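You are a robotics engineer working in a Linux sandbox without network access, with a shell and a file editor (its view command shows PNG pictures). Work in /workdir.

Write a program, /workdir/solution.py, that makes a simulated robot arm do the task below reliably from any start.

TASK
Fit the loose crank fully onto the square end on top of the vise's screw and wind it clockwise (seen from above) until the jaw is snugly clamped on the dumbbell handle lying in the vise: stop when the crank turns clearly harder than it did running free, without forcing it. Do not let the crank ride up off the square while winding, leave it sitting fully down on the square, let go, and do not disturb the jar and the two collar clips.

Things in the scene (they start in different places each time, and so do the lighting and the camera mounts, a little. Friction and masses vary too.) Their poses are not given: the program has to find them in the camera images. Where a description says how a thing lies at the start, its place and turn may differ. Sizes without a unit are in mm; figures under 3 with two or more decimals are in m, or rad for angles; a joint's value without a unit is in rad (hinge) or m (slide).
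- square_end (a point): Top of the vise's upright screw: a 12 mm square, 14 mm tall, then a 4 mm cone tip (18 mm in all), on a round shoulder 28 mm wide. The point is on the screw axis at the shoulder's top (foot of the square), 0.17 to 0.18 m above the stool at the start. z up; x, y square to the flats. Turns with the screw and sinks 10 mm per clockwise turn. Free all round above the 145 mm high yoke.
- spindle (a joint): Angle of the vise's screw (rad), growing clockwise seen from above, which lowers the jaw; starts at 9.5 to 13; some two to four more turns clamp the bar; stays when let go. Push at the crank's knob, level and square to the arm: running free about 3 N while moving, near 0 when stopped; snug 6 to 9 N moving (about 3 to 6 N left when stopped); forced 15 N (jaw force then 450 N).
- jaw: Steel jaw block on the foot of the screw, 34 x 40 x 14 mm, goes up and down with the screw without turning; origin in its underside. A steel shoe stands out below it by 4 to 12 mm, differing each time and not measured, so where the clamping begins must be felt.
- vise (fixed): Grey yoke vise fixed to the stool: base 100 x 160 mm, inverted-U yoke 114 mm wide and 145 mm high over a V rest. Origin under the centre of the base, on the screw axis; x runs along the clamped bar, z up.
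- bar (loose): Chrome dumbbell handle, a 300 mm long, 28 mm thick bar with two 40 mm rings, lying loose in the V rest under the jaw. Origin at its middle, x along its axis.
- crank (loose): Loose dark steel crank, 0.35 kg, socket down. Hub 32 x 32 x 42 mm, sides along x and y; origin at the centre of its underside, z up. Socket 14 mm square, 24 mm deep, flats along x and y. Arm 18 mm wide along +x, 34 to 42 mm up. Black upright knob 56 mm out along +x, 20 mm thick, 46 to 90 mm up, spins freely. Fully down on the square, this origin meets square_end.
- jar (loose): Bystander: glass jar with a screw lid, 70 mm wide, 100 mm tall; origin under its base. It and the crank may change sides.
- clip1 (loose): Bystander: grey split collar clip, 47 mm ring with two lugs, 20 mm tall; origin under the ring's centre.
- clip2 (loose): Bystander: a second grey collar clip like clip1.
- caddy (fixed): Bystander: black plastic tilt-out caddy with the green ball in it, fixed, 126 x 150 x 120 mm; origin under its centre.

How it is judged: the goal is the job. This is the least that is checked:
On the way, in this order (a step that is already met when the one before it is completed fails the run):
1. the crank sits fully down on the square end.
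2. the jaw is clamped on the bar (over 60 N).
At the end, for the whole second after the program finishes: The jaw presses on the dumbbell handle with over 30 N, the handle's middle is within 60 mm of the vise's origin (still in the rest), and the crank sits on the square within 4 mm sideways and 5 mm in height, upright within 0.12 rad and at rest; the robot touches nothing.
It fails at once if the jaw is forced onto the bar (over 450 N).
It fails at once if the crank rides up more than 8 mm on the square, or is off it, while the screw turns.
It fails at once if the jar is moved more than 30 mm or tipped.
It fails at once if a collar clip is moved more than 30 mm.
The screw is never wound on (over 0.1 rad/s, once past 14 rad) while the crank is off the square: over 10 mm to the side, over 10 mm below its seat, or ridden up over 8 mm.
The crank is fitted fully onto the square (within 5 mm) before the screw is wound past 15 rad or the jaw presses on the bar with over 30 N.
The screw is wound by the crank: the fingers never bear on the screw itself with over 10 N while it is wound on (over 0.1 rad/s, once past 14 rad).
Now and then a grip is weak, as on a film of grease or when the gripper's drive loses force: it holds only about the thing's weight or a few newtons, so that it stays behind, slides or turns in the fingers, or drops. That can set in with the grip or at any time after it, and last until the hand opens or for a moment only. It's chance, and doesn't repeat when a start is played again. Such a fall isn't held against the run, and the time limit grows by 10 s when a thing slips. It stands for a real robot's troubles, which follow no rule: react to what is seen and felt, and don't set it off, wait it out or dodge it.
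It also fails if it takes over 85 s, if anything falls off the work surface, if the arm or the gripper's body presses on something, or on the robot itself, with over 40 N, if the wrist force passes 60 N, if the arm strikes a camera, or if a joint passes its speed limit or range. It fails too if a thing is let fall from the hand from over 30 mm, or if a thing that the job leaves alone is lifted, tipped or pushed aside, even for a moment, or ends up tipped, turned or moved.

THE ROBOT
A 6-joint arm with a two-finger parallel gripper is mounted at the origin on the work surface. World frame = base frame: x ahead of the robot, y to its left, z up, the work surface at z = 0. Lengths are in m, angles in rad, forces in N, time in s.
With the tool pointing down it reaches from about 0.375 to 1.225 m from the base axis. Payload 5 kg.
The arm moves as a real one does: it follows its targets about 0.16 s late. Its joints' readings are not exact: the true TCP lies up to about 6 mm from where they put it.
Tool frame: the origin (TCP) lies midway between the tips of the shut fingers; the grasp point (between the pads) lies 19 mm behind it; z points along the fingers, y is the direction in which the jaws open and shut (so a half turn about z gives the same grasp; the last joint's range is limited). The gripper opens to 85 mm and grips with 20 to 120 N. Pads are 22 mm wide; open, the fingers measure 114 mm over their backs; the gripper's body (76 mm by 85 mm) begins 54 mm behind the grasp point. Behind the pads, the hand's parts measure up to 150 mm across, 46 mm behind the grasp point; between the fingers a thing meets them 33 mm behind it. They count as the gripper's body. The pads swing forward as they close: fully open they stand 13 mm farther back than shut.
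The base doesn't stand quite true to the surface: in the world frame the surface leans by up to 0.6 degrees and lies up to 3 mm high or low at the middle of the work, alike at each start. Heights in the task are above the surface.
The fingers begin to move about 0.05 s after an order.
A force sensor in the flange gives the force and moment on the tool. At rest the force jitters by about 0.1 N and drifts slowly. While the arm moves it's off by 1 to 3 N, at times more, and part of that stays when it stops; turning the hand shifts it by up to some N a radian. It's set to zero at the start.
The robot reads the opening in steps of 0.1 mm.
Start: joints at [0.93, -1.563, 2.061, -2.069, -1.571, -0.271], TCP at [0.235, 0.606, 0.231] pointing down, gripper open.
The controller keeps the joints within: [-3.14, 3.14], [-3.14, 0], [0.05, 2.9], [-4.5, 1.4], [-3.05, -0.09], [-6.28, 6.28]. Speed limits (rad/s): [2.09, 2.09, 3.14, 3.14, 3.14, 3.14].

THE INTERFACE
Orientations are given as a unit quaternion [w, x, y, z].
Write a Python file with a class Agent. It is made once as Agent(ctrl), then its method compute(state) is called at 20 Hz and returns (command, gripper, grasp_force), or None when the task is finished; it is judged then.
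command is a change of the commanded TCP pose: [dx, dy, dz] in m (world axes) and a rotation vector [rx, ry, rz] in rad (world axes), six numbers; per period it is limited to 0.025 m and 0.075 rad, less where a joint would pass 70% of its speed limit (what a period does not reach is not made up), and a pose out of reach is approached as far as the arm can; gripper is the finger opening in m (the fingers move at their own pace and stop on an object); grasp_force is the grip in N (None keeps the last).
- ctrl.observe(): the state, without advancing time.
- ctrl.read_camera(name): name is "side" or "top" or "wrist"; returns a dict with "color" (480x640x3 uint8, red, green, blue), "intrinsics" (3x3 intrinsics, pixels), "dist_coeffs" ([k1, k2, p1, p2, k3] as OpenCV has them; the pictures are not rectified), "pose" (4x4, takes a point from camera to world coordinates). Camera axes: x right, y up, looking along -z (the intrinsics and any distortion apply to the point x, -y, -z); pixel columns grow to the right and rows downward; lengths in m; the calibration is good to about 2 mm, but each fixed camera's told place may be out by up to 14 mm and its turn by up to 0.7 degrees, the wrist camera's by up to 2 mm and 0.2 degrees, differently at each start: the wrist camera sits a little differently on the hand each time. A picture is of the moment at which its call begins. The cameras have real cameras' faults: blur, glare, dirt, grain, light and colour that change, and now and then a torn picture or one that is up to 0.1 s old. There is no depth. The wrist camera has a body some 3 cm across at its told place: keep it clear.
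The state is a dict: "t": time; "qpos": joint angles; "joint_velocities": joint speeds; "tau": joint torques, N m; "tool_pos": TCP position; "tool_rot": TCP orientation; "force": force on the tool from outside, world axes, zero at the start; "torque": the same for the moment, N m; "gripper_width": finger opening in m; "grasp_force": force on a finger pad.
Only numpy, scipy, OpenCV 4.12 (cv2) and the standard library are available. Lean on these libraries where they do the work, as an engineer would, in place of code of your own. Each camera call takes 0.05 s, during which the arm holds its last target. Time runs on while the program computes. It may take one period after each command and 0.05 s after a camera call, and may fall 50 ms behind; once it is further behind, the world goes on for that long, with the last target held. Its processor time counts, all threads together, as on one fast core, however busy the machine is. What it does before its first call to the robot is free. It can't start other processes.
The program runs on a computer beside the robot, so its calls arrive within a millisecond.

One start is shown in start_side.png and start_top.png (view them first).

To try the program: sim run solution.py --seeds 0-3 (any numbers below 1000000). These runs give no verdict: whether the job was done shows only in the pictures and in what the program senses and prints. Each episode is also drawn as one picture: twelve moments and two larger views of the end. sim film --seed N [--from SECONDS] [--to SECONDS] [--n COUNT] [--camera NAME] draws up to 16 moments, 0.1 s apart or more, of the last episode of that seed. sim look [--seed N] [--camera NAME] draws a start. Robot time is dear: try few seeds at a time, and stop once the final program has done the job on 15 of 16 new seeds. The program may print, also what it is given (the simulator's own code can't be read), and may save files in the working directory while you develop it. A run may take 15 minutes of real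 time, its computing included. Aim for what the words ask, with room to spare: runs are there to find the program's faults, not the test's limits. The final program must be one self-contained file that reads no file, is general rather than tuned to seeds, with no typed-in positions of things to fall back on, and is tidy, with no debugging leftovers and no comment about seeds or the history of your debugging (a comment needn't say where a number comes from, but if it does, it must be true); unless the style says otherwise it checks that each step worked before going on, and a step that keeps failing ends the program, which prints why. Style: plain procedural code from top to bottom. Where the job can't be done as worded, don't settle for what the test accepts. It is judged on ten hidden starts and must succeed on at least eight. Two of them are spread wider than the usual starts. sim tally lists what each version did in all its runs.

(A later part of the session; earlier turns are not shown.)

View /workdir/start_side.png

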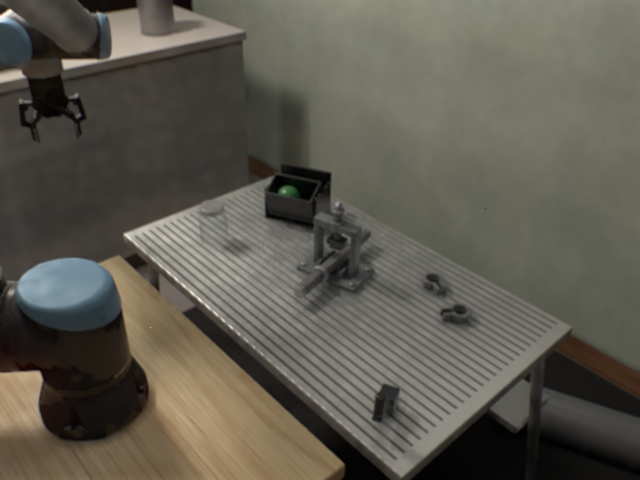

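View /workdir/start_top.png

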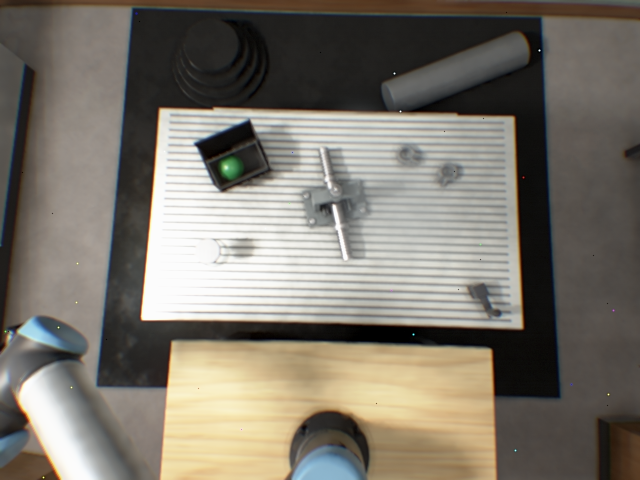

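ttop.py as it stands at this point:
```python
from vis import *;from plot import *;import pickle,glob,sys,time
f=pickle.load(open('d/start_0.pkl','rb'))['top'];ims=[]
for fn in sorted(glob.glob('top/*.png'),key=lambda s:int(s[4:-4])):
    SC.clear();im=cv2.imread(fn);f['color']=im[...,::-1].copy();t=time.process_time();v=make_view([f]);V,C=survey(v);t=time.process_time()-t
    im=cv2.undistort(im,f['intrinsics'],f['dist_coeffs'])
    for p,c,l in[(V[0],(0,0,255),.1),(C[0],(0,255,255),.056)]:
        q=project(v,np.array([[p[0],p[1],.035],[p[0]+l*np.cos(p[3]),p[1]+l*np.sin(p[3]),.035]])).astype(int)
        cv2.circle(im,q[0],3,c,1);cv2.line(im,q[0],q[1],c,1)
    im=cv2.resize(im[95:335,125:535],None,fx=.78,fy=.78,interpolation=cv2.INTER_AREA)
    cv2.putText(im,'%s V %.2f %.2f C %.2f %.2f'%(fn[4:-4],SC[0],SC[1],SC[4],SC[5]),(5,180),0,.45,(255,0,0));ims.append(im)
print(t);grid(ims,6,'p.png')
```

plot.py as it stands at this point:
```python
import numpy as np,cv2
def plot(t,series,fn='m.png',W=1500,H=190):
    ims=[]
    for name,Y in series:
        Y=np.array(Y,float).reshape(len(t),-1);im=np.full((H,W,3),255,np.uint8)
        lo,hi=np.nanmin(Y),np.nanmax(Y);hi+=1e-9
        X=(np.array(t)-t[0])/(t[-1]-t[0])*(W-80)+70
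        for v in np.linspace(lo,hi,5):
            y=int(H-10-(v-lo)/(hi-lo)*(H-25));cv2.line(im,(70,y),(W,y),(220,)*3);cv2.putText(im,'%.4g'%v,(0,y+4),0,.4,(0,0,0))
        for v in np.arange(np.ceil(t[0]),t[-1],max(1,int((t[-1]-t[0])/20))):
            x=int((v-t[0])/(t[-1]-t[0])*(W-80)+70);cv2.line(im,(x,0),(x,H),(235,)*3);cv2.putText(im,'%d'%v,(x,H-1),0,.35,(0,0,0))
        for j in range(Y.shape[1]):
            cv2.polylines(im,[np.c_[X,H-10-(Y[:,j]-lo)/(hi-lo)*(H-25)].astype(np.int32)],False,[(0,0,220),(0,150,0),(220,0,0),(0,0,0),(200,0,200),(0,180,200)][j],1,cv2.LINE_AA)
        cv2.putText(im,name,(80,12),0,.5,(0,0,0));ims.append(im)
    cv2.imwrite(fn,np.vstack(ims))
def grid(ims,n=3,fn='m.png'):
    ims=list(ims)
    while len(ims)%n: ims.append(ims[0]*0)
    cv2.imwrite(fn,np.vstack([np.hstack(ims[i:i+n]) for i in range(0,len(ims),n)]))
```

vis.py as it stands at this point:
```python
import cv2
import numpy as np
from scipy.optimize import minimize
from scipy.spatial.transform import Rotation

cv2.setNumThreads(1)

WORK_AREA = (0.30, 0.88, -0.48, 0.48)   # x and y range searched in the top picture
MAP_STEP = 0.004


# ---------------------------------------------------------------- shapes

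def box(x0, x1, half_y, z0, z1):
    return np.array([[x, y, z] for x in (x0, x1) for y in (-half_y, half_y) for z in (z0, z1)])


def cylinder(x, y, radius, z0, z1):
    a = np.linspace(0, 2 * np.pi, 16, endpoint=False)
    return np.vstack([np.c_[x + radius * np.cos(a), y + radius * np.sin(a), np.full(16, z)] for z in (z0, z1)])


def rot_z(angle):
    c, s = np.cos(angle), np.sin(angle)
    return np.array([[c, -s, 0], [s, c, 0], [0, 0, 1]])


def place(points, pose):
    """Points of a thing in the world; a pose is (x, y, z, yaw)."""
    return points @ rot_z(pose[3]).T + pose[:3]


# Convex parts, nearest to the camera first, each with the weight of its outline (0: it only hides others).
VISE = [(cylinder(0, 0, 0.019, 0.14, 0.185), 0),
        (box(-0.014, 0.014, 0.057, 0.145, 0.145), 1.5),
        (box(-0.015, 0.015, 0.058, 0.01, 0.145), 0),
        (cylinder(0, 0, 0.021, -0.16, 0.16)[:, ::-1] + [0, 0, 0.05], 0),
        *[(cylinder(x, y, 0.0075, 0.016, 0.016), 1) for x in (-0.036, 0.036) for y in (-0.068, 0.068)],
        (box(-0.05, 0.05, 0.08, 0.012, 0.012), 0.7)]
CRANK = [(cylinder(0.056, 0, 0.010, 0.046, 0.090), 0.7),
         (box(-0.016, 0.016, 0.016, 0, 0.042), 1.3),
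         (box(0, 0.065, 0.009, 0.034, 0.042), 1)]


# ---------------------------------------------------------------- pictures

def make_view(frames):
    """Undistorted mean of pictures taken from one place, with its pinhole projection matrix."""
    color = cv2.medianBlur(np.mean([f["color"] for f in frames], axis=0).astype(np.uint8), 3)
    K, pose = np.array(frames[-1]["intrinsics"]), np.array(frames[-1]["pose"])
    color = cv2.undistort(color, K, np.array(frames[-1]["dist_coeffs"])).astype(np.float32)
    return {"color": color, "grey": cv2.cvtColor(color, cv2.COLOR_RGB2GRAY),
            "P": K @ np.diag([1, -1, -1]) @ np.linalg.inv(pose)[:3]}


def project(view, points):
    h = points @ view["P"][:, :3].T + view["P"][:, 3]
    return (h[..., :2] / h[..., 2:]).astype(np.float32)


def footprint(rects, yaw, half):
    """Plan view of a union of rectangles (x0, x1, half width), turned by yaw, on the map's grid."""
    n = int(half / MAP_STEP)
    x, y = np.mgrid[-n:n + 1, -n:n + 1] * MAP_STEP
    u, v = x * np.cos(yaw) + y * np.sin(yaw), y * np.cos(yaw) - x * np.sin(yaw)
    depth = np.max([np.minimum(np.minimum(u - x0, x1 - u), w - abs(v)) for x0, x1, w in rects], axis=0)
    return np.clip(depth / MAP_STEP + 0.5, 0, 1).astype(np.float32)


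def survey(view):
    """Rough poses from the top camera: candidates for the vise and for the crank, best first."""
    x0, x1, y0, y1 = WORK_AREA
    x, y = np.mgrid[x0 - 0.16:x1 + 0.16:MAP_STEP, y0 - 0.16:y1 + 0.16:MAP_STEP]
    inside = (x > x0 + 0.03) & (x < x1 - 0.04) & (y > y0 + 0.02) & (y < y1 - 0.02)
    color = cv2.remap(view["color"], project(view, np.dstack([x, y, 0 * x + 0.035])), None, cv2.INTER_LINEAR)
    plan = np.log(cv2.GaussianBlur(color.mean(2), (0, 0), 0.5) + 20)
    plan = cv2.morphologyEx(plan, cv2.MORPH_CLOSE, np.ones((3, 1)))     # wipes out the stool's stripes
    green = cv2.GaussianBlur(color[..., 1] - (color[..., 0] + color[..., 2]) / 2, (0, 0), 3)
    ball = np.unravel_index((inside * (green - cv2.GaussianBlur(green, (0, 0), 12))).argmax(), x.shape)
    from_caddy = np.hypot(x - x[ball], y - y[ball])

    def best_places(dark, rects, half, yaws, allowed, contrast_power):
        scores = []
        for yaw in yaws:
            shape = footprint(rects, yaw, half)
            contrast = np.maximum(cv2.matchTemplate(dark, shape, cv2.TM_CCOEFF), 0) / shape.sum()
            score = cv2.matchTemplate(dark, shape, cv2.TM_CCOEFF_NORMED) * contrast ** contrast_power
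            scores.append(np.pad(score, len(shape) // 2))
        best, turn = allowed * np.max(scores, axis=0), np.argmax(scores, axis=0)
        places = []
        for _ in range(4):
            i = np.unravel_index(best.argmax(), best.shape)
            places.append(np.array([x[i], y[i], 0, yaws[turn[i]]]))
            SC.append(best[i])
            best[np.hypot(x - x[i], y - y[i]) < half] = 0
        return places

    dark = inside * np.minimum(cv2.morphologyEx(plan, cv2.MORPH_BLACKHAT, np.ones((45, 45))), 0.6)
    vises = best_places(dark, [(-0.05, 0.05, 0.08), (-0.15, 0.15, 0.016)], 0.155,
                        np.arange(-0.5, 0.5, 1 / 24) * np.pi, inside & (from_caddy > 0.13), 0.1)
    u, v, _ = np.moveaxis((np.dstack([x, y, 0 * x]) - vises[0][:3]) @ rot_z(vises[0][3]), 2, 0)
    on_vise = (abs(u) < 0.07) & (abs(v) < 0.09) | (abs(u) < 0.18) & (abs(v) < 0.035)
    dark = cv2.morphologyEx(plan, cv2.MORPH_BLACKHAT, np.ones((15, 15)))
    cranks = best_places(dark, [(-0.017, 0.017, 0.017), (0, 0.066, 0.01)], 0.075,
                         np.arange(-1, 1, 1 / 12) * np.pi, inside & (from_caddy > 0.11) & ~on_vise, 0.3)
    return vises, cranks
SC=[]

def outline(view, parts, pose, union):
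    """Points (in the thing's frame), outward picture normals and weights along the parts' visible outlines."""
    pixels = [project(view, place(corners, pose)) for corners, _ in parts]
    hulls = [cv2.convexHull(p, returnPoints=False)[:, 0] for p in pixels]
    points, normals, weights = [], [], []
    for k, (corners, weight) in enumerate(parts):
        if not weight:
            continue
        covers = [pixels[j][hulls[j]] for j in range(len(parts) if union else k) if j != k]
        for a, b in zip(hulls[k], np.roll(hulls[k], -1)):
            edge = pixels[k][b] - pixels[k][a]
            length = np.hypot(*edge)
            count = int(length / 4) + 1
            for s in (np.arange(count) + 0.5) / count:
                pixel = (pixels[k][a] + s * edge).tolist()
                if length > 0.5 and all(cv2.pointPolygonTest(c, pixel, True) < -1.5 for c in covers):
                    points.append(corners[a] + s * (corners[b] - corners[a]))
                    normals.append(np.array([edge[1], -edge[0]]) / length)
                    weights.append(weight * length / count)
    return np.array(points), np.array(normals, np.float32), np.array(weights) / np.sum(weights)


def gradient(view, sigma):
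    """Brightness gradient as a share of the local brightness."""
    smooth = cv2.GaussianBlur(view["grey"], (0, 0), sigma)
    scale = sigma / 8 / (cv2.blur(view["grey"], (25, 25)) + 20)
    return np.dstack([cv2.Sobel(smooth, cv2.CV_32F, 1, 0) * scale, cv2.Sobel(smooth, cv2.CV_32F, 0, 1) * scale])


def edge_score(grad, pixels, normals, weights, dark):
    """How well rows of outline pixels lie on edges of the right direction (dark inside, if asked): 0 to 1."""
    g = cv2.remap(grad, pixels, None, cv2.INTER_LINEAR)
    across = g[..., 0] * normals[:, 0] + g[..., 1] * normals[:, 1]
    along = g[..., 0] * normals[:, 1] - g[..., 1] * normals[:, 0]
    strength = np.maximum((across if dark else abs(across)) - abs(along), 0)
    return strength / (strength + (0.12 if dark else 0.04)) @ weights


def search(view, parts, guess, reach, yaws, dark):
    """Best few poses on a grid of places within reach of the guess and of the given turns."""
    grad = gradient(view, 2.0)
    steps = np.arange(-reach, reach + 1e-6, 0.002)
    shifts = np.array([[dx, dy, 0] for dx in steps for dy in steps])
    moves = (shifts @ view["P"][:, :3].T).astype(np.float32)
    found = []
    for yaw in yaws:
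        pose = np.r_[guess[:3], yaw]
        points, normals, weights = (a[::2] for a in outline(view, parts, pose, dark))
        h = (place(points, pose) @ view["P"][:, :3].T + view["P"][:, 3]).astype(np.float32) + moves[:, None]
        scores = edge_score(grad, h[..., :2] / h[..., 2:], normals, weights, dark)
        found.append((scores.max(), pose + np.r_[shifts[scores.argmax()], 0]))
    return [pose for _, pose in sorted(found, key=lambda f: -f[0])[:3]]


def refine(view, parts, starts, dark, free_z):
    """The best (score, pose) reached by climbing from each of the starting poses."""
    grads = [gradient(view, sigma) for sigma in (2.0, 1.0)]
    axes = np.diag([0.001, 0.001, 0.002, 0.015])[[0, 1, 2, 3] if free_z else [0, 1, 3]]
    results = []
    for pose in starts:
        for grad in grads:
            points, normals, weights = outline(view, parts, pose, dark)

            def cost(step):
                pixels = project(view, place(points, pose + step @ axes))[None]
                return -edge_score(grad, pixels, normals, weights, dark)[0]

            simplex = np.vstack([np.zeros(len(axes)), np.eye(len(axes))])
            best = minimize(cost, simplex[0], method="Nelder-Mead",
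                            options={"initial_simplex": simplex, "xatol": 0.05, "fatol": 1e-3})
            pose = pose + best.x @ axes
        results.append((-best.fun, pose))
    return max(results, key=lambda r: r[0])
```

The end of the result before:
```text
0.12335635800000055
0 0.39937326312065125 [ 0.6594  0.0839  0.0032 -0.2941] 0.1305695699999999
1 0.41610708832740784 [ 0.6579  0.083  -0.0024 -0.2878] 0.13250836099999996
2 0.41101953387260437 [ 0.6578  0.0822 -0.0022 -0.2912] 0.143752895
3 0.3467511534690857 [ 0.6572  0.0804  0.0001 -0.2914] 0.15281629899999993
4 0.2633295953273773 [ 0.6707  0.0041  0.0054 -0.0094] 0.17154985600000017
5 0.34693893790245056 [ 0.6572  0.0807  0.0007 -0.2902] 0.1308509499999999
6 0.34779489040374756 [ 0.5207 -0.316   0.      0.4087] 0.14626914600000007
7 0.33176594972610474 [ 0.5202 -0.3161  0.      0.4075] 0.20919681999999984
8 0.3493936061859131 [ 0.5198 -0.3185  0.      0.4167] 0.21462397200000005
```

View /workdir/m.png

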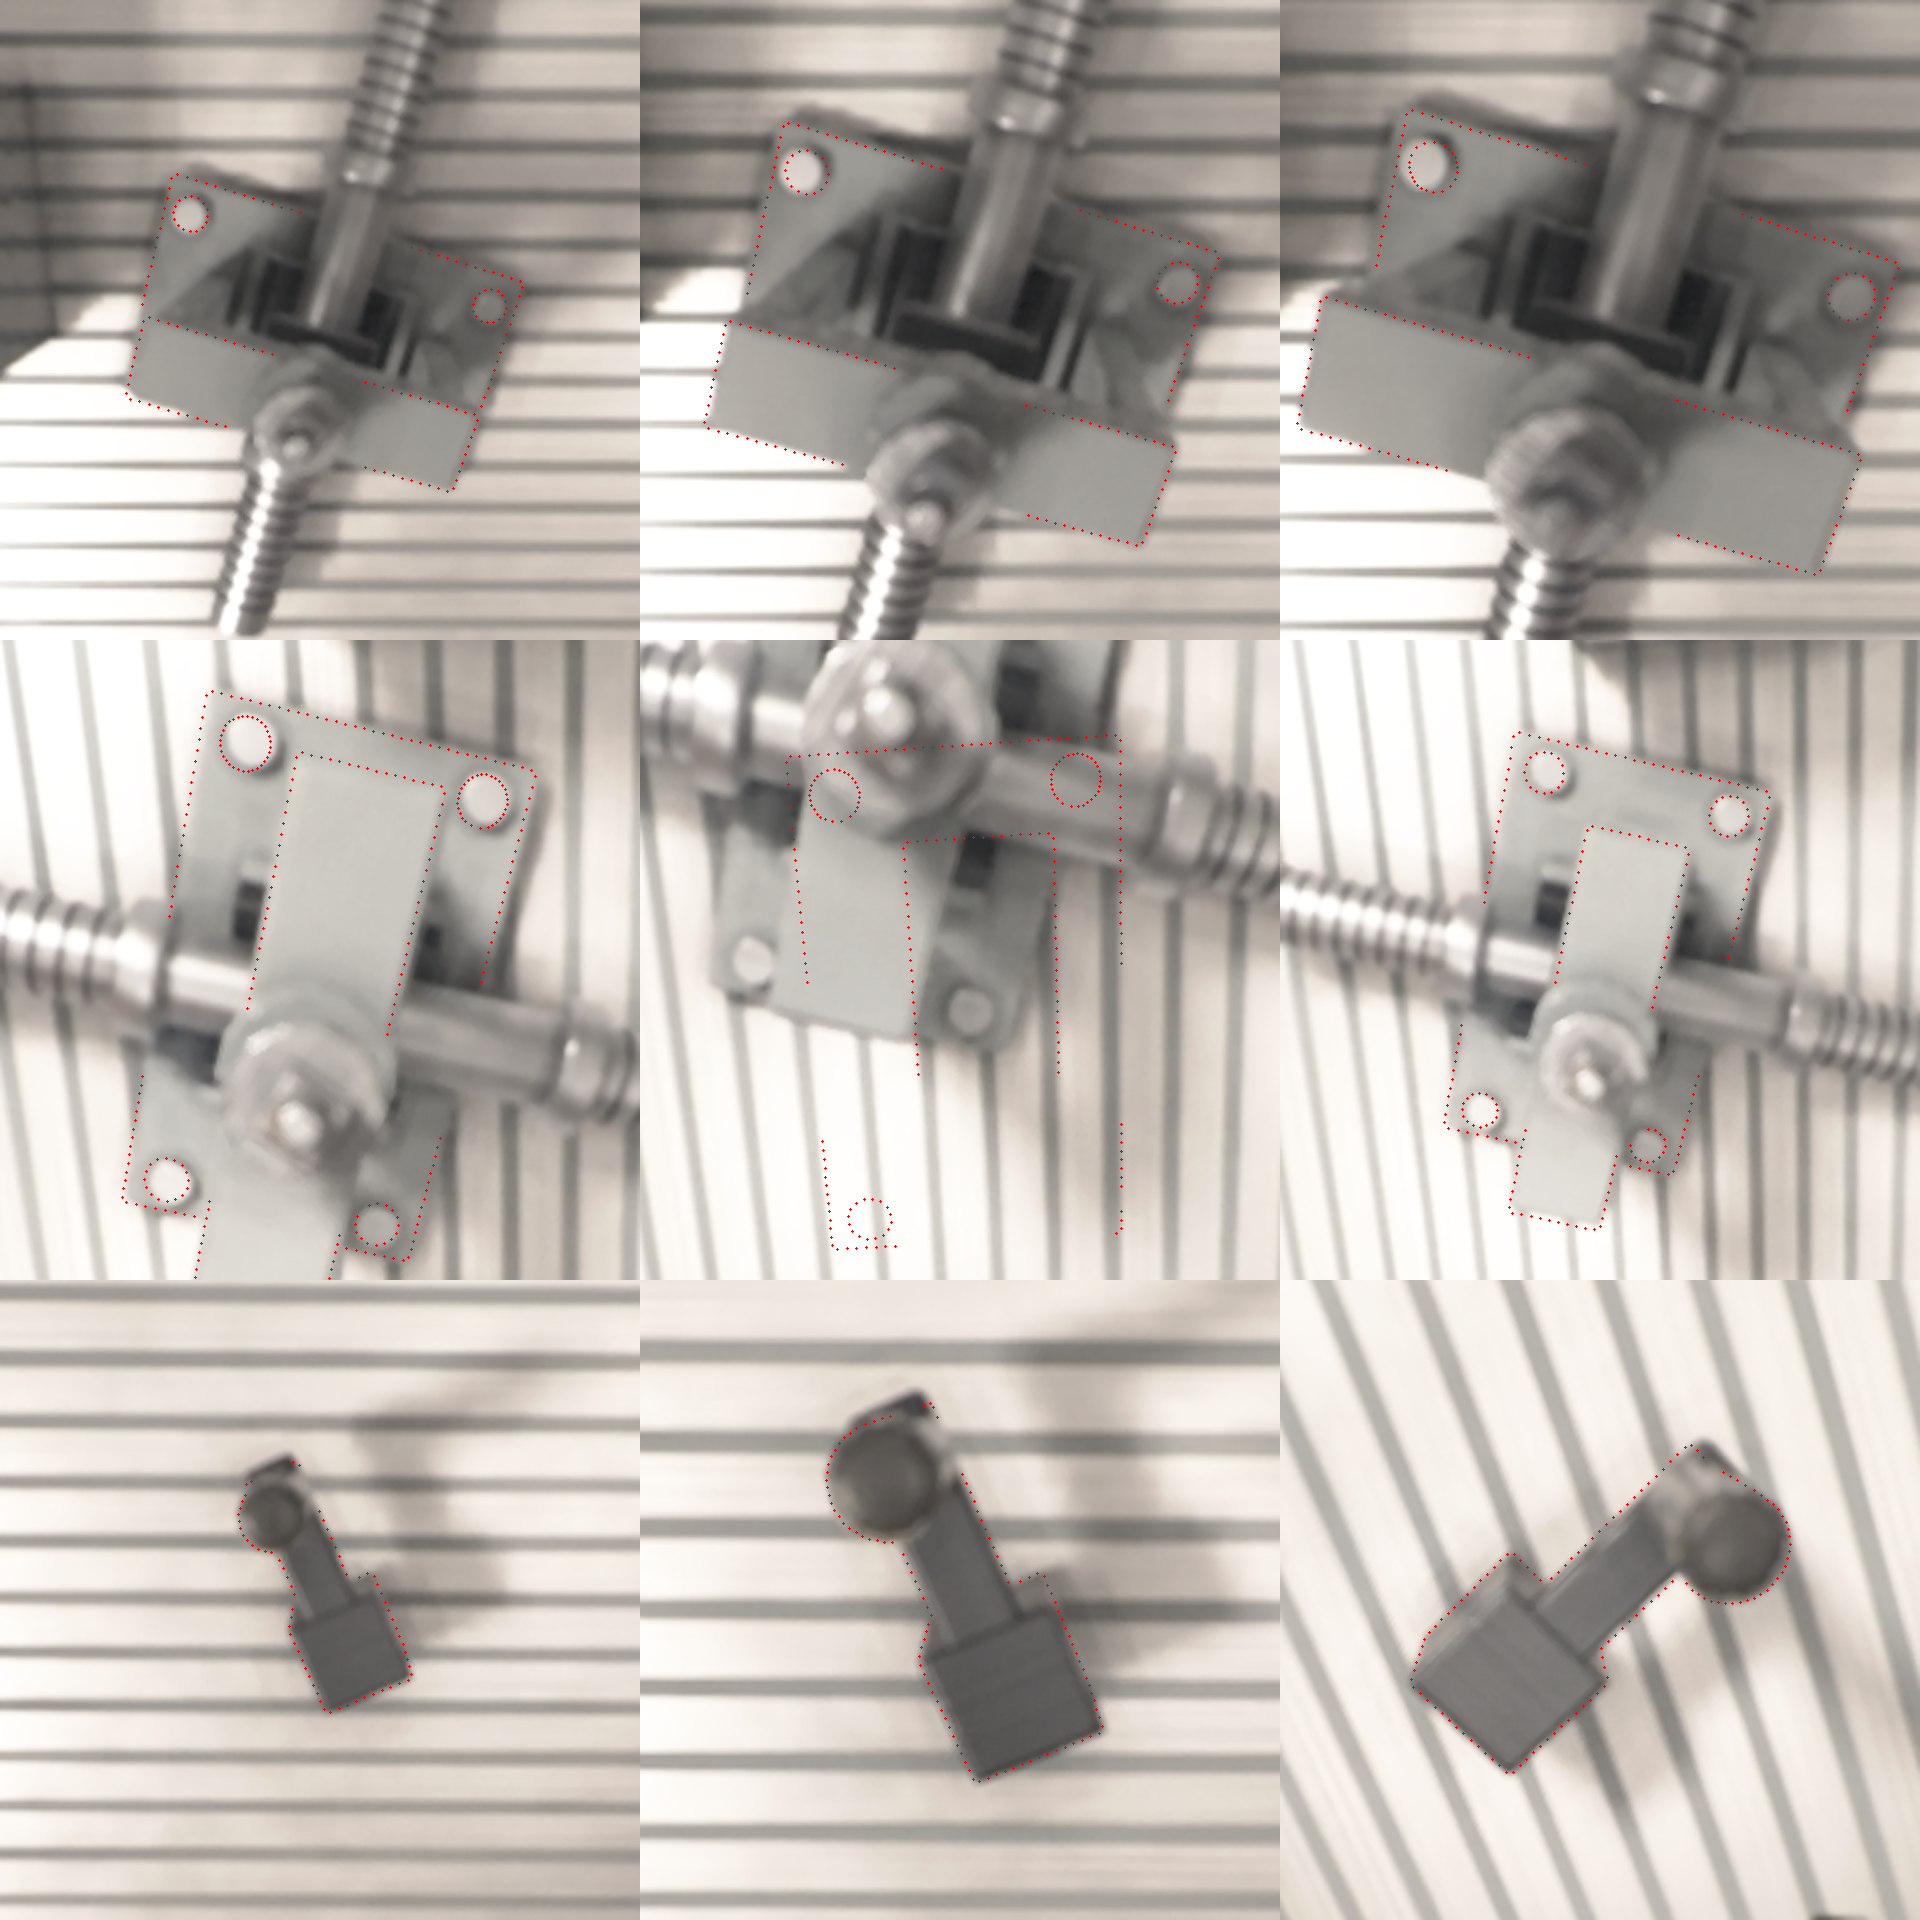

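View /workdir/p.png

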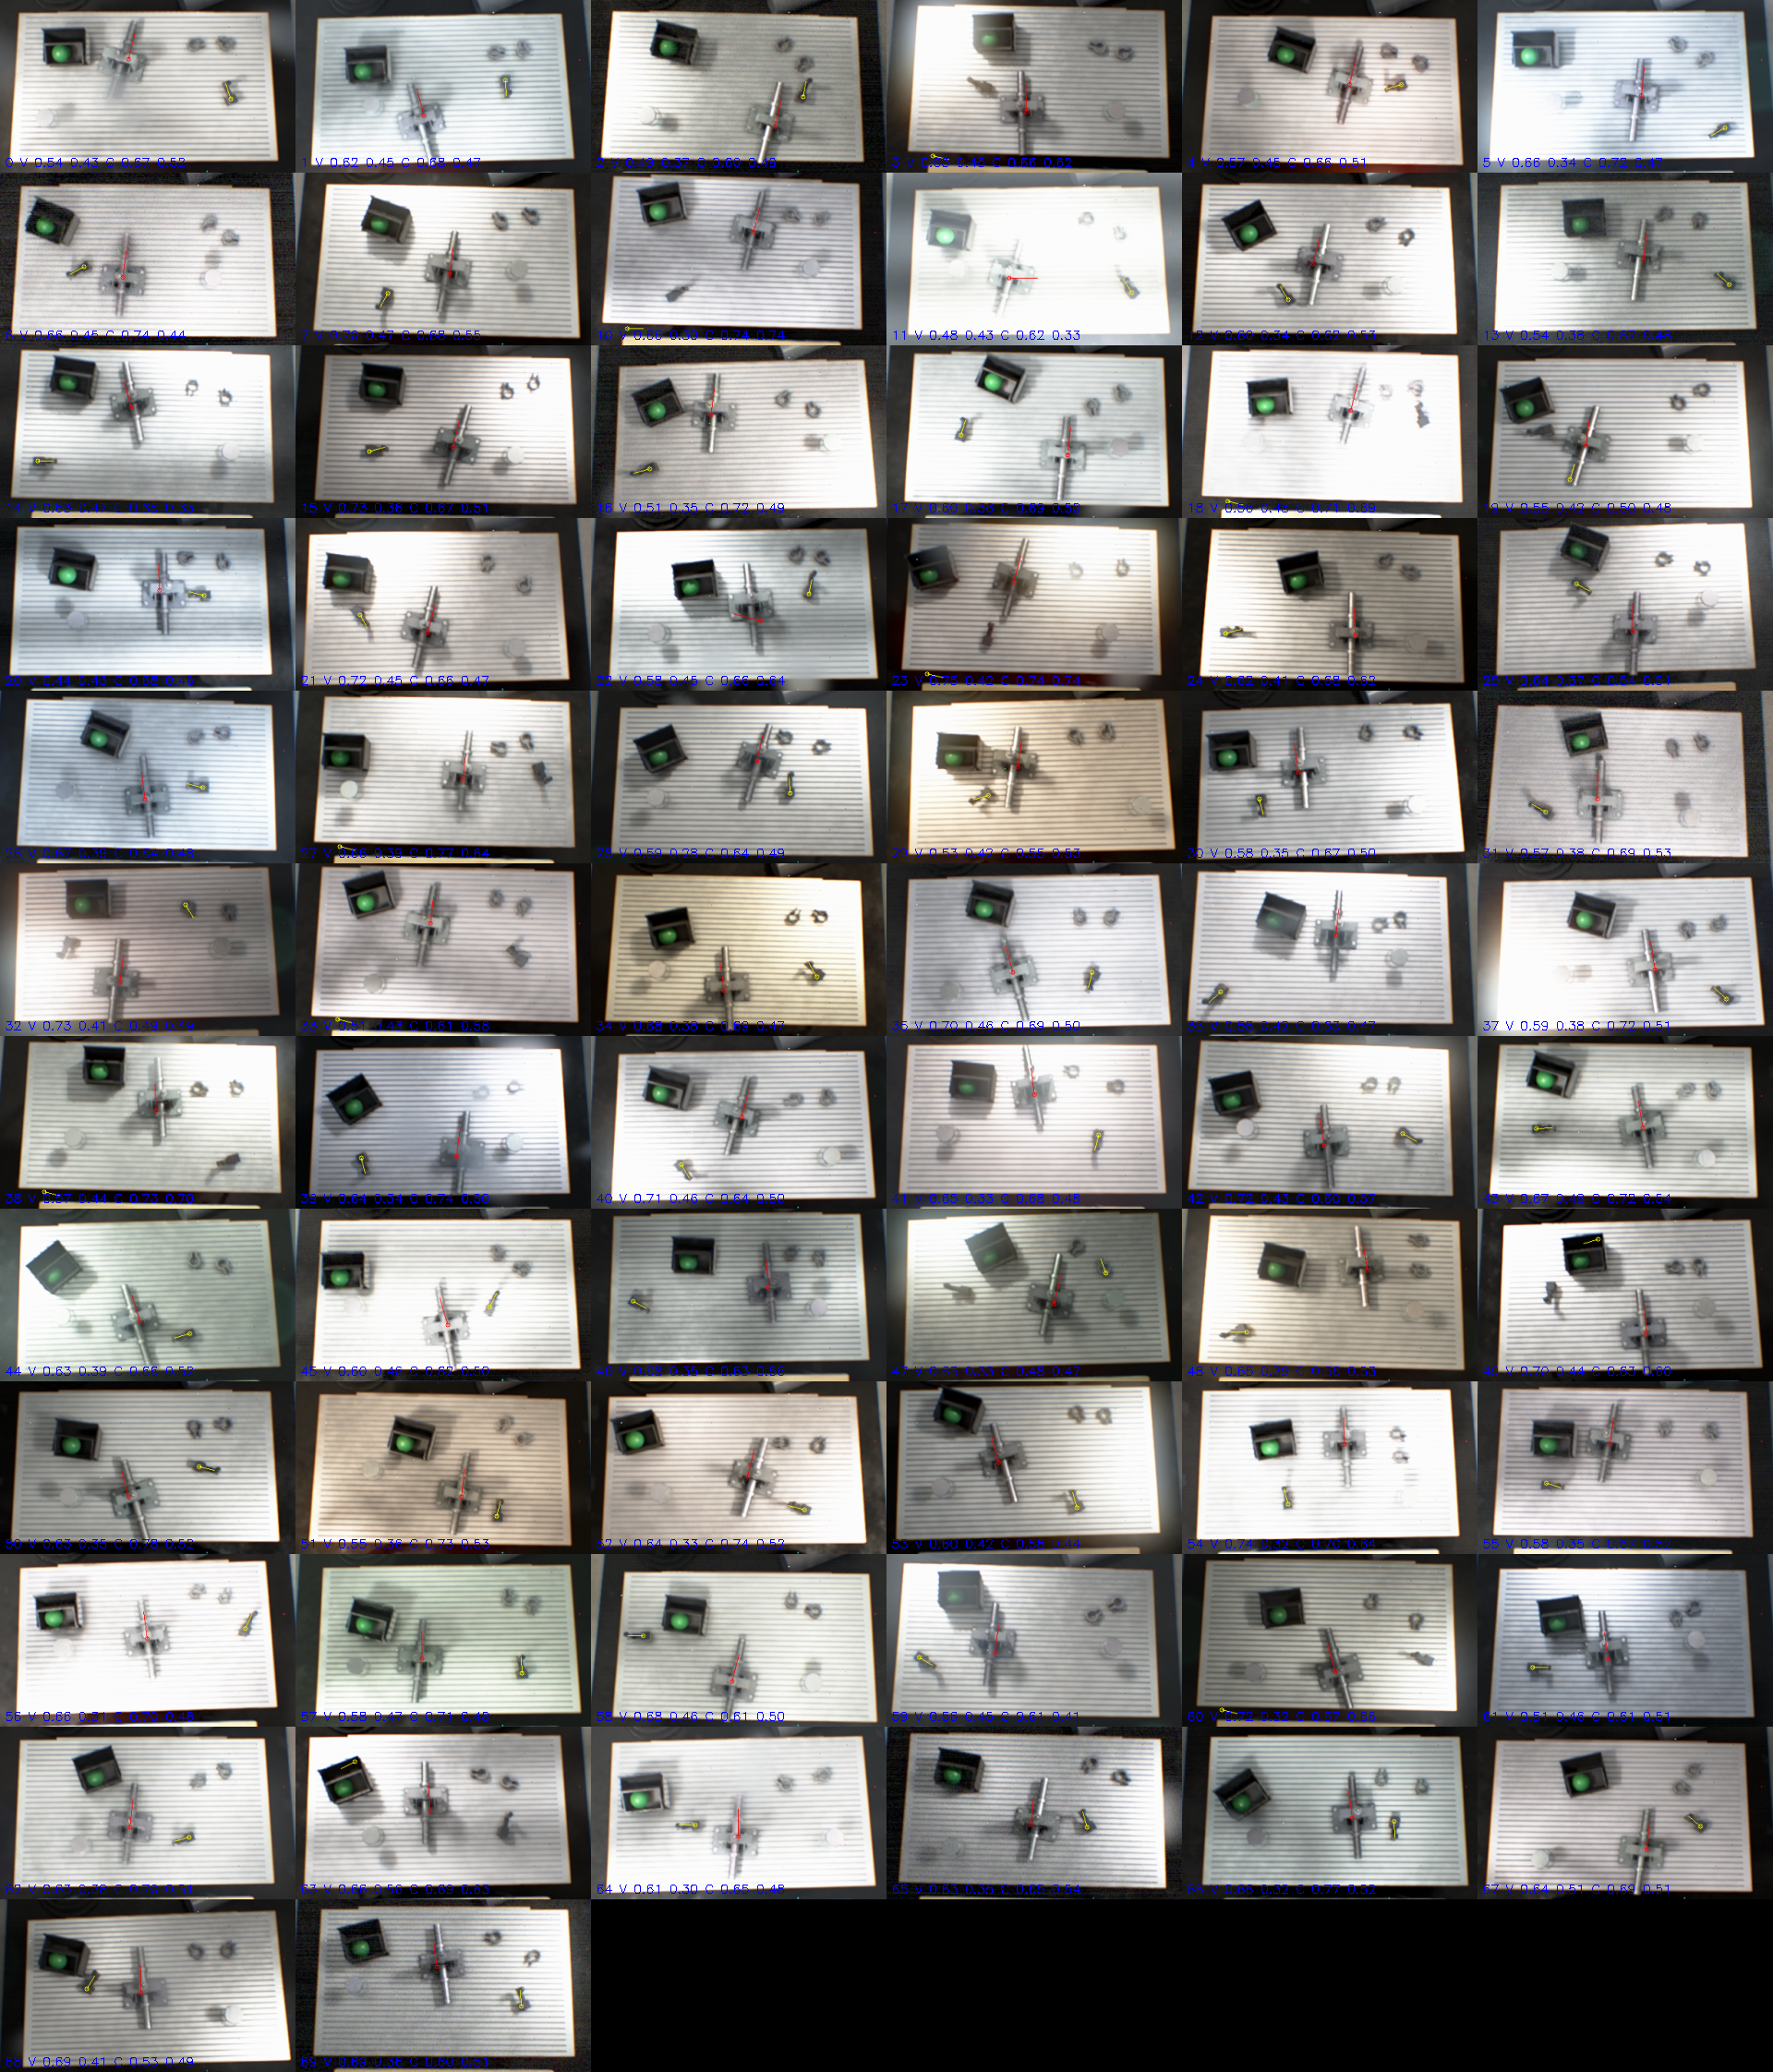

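```bash
cd /workdir; python3 - <<'E'
s=open('vis.py').read()
s=s.replace('''    dark = cv2.morphologyEx(plan, cv2.MORPH_BLACKHAT, np.ones((15, 15)))
''','''    small = cv2.morphologyEx(plan, cv2.MORPH_BLACKHAT, np.ones((15, 15)))
    in_large = cv2.morphologyEx(plan, cv2.MORPH_BLACKHAT, np.ones((61, 61))) - small > 0.7
    dark = cv2.morphologyEx(small, cv2.MORPH_TOPHAT, np.ones((1, 35)))
''').replace("inside & (from_caddy > 0.11) & ~on_vise, 0.3","inside & (from_caddy > 0.1) & ~on_vise & ~in_large, 0.3").replace("0, 0.065, 0.009","0, 0.068, 0.009").replace("np.arange(-0.5, 0.5, 1 / 24) * np.pi","np.linspace(-0.8, 0.8, 17)").replace("(abs(u) < 0.18) & (abs(v) < 0.035)","(abs(u) < 0.18) & (abs(v) < 0.045)")
open('vis.py','w').write(s)
E
python3 ttop.py
cat > dyn.py <<'E'
import pickle,numpy as np
from plot import *
np.set_printoptions(precision=4,suppress=True,linewidth=150)
L,F=pickle.load(open('d/ex1.pkl','rb'));g=lambda k:np.array([l[k] for l in L])
q,qd,tau,t=g('qpos'),g('joint_velocities'),g('tau'),g('t')
qdd=np.gradient(qd,t,axis=0);st=(abs(qd[:,:5]).max(1)<.002)&(abs(qdd[:,:5]).max(1)<.02)
for i in np.where(st)[0][::8]: print(t[i].round(2),q[i],tau[i])
a,b=q[:,1],q[:,1]+q[:,2]
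for y,X in[(tau[:,1]-tau[:,2],np.c_[np.cos(a),np.sin(a)]),(tau[:,2]-tau[:,3],np.c_[np.cos(b),np.sin(b)])]:
    c=np.linalg.lstsq(X[st],y[st],rcond=None)[0];print(c,np.std(X[st]@c-y[st]))
E
python3 dyn.py
```

View /workdir/p.png

```text
0.10467620100000019
2.95 [-0.1691 -1.6218  1.8936 -1.8427 -1.5708 -0.1692] [  0.0162 -40.1694 -44.9148  -4.0933  -0.0307  -0.0159]
13.9 [-0.8533 -1.5125  2.2244 -2.2827 -1.5707 -2.0526] [ -0.1873 -41.6759 -36.1847  -4.0995  -0.0074   0.0611]
17.3 [-0.6506 -1.6932  2.1453 -2.0228 -1.5709 -4.1443] [ -0.1071 -30.3113 -42.2647  -4.1027  -0.0294   0.5941]
17.7 [-0.6506 -1.6932  2.1453 -2.0228 -1.5709 -4.0256] [ -0.1142 -30.3219 -42.2664  -4.1146   0.0074   0.7057]
18.15 [-0.6506 -1.6932  2.1453 -2.0228 -1.5708 -3.6967] [ -0.1135 -30.3353 -42.2626  -4.0871  -0.015    0.7614]
18.65 [-0.6507 -1.6932  2.1453 -2.0228 -1.5708 -3.1023] [ -0.0995 -30.317  -42.2655  -4.1004  -0.0019   0.1673]
19.2 [-0.6507 -1.6932  2.1453 -2.0229 -1.5707 -2.3746] [ -0.0832 -30.3065 -42.2529  -4.0784  -0.0328   0.1326]
19.6 [-0.6507 -1.6932  2.1454 -2.0229 -1.5707 -1.8451] [ -0.1094 -30.3012 -42.2586  -4.0917  -0.0033   0.1344]
20.05 [-0.6507 -1.6933  2.1454 -2.023  -1.5707 -1.2494] [ -0.11   -30.3174 -42.2595  -4.103   -0.0113   0.118 ]
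20.55 [-0.6507 -1.6933  2.1454 -2.023  -1.5708 -0.5875] [ -0.0988 -30.309  -42.2595  -4.1139  -0.0041   0.1403]
20.95 [-0.6506 -1.6933  2.1454 -2.0231 -1.5708 -0.0579] [ -0.1239 -30.2938 -42.258   -4.098   -0.0098   0.1389]
21.35 [-0.6506 -1.6932  2.1454 -2.023  -1.5709  0.4716] [ -0.1241 -30.3006 -42.2393  -4.0765  -0.0152   0.1298]
21.75 [-0.6506 -1.6932  2.1454 -2.023  -1.5709  1.0012] [ -0.1398 -30.2962 -42.2611  -4.1045  -0.0246   0.1165]
22.15 [-0.6506 -1.6932  2.1453 -2.0229 -1.5709  1.5307] [ -0.1056 -30.2989 -42.2672  -4.0961   0.0105   0.1195]
22.55 [-0.6506 -1.6932  2.1453 -2.0228 -1.5709  2.0565] [ -0.1235 -30.2974 -42.2647  -4.1026   0.011   -0.4068]
23.0 [-0.6506 -1.6932  2.1453 -2.0228 -1.5708  2.5245] [ -0.1238 -30.3205 -42.2498  -4.0943  -0.0179  -0.5875]
23.4 [-0.6506 -1.6932  2.1453 -2.0228 -1.5708  2.7674] [ -0.1236 -30.3134 -42.2639  -4.0911  -0.0111  -0.6322]
23.8 [-0.6506 -1.6932  2.1453 -2.0228 -1.5708  2.8471] [ -0.1247 -30.3077 -42.2378  -4.0928  -0.0122  -0.2178]
24.2 [-0.6506 -1.6932  2.1453 -2.0228 -1.5708  2.8493] [ -0.1055 -30.3077 -42.2482  -4.0994  -0.0049   0.0081]
24.6 [-0.6506 -1.6932  2.1453 -2.0228 -1.5708  2.8494] [ -0.1103 -30.2934 -42.2621  -4.0901  -0.0109  -0.0132]
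31.85 [-0.616  -1.7264  2.173  -2.0173 -1.5708  2.884 ] [ -0.0942 -27.2245 -42.3285  -4.1014  -0.0181   0.0015]
[-97.3318  -0.0566] 0.037130045080422946
[-42.4724   0.1128] 0.017299754969622144
```

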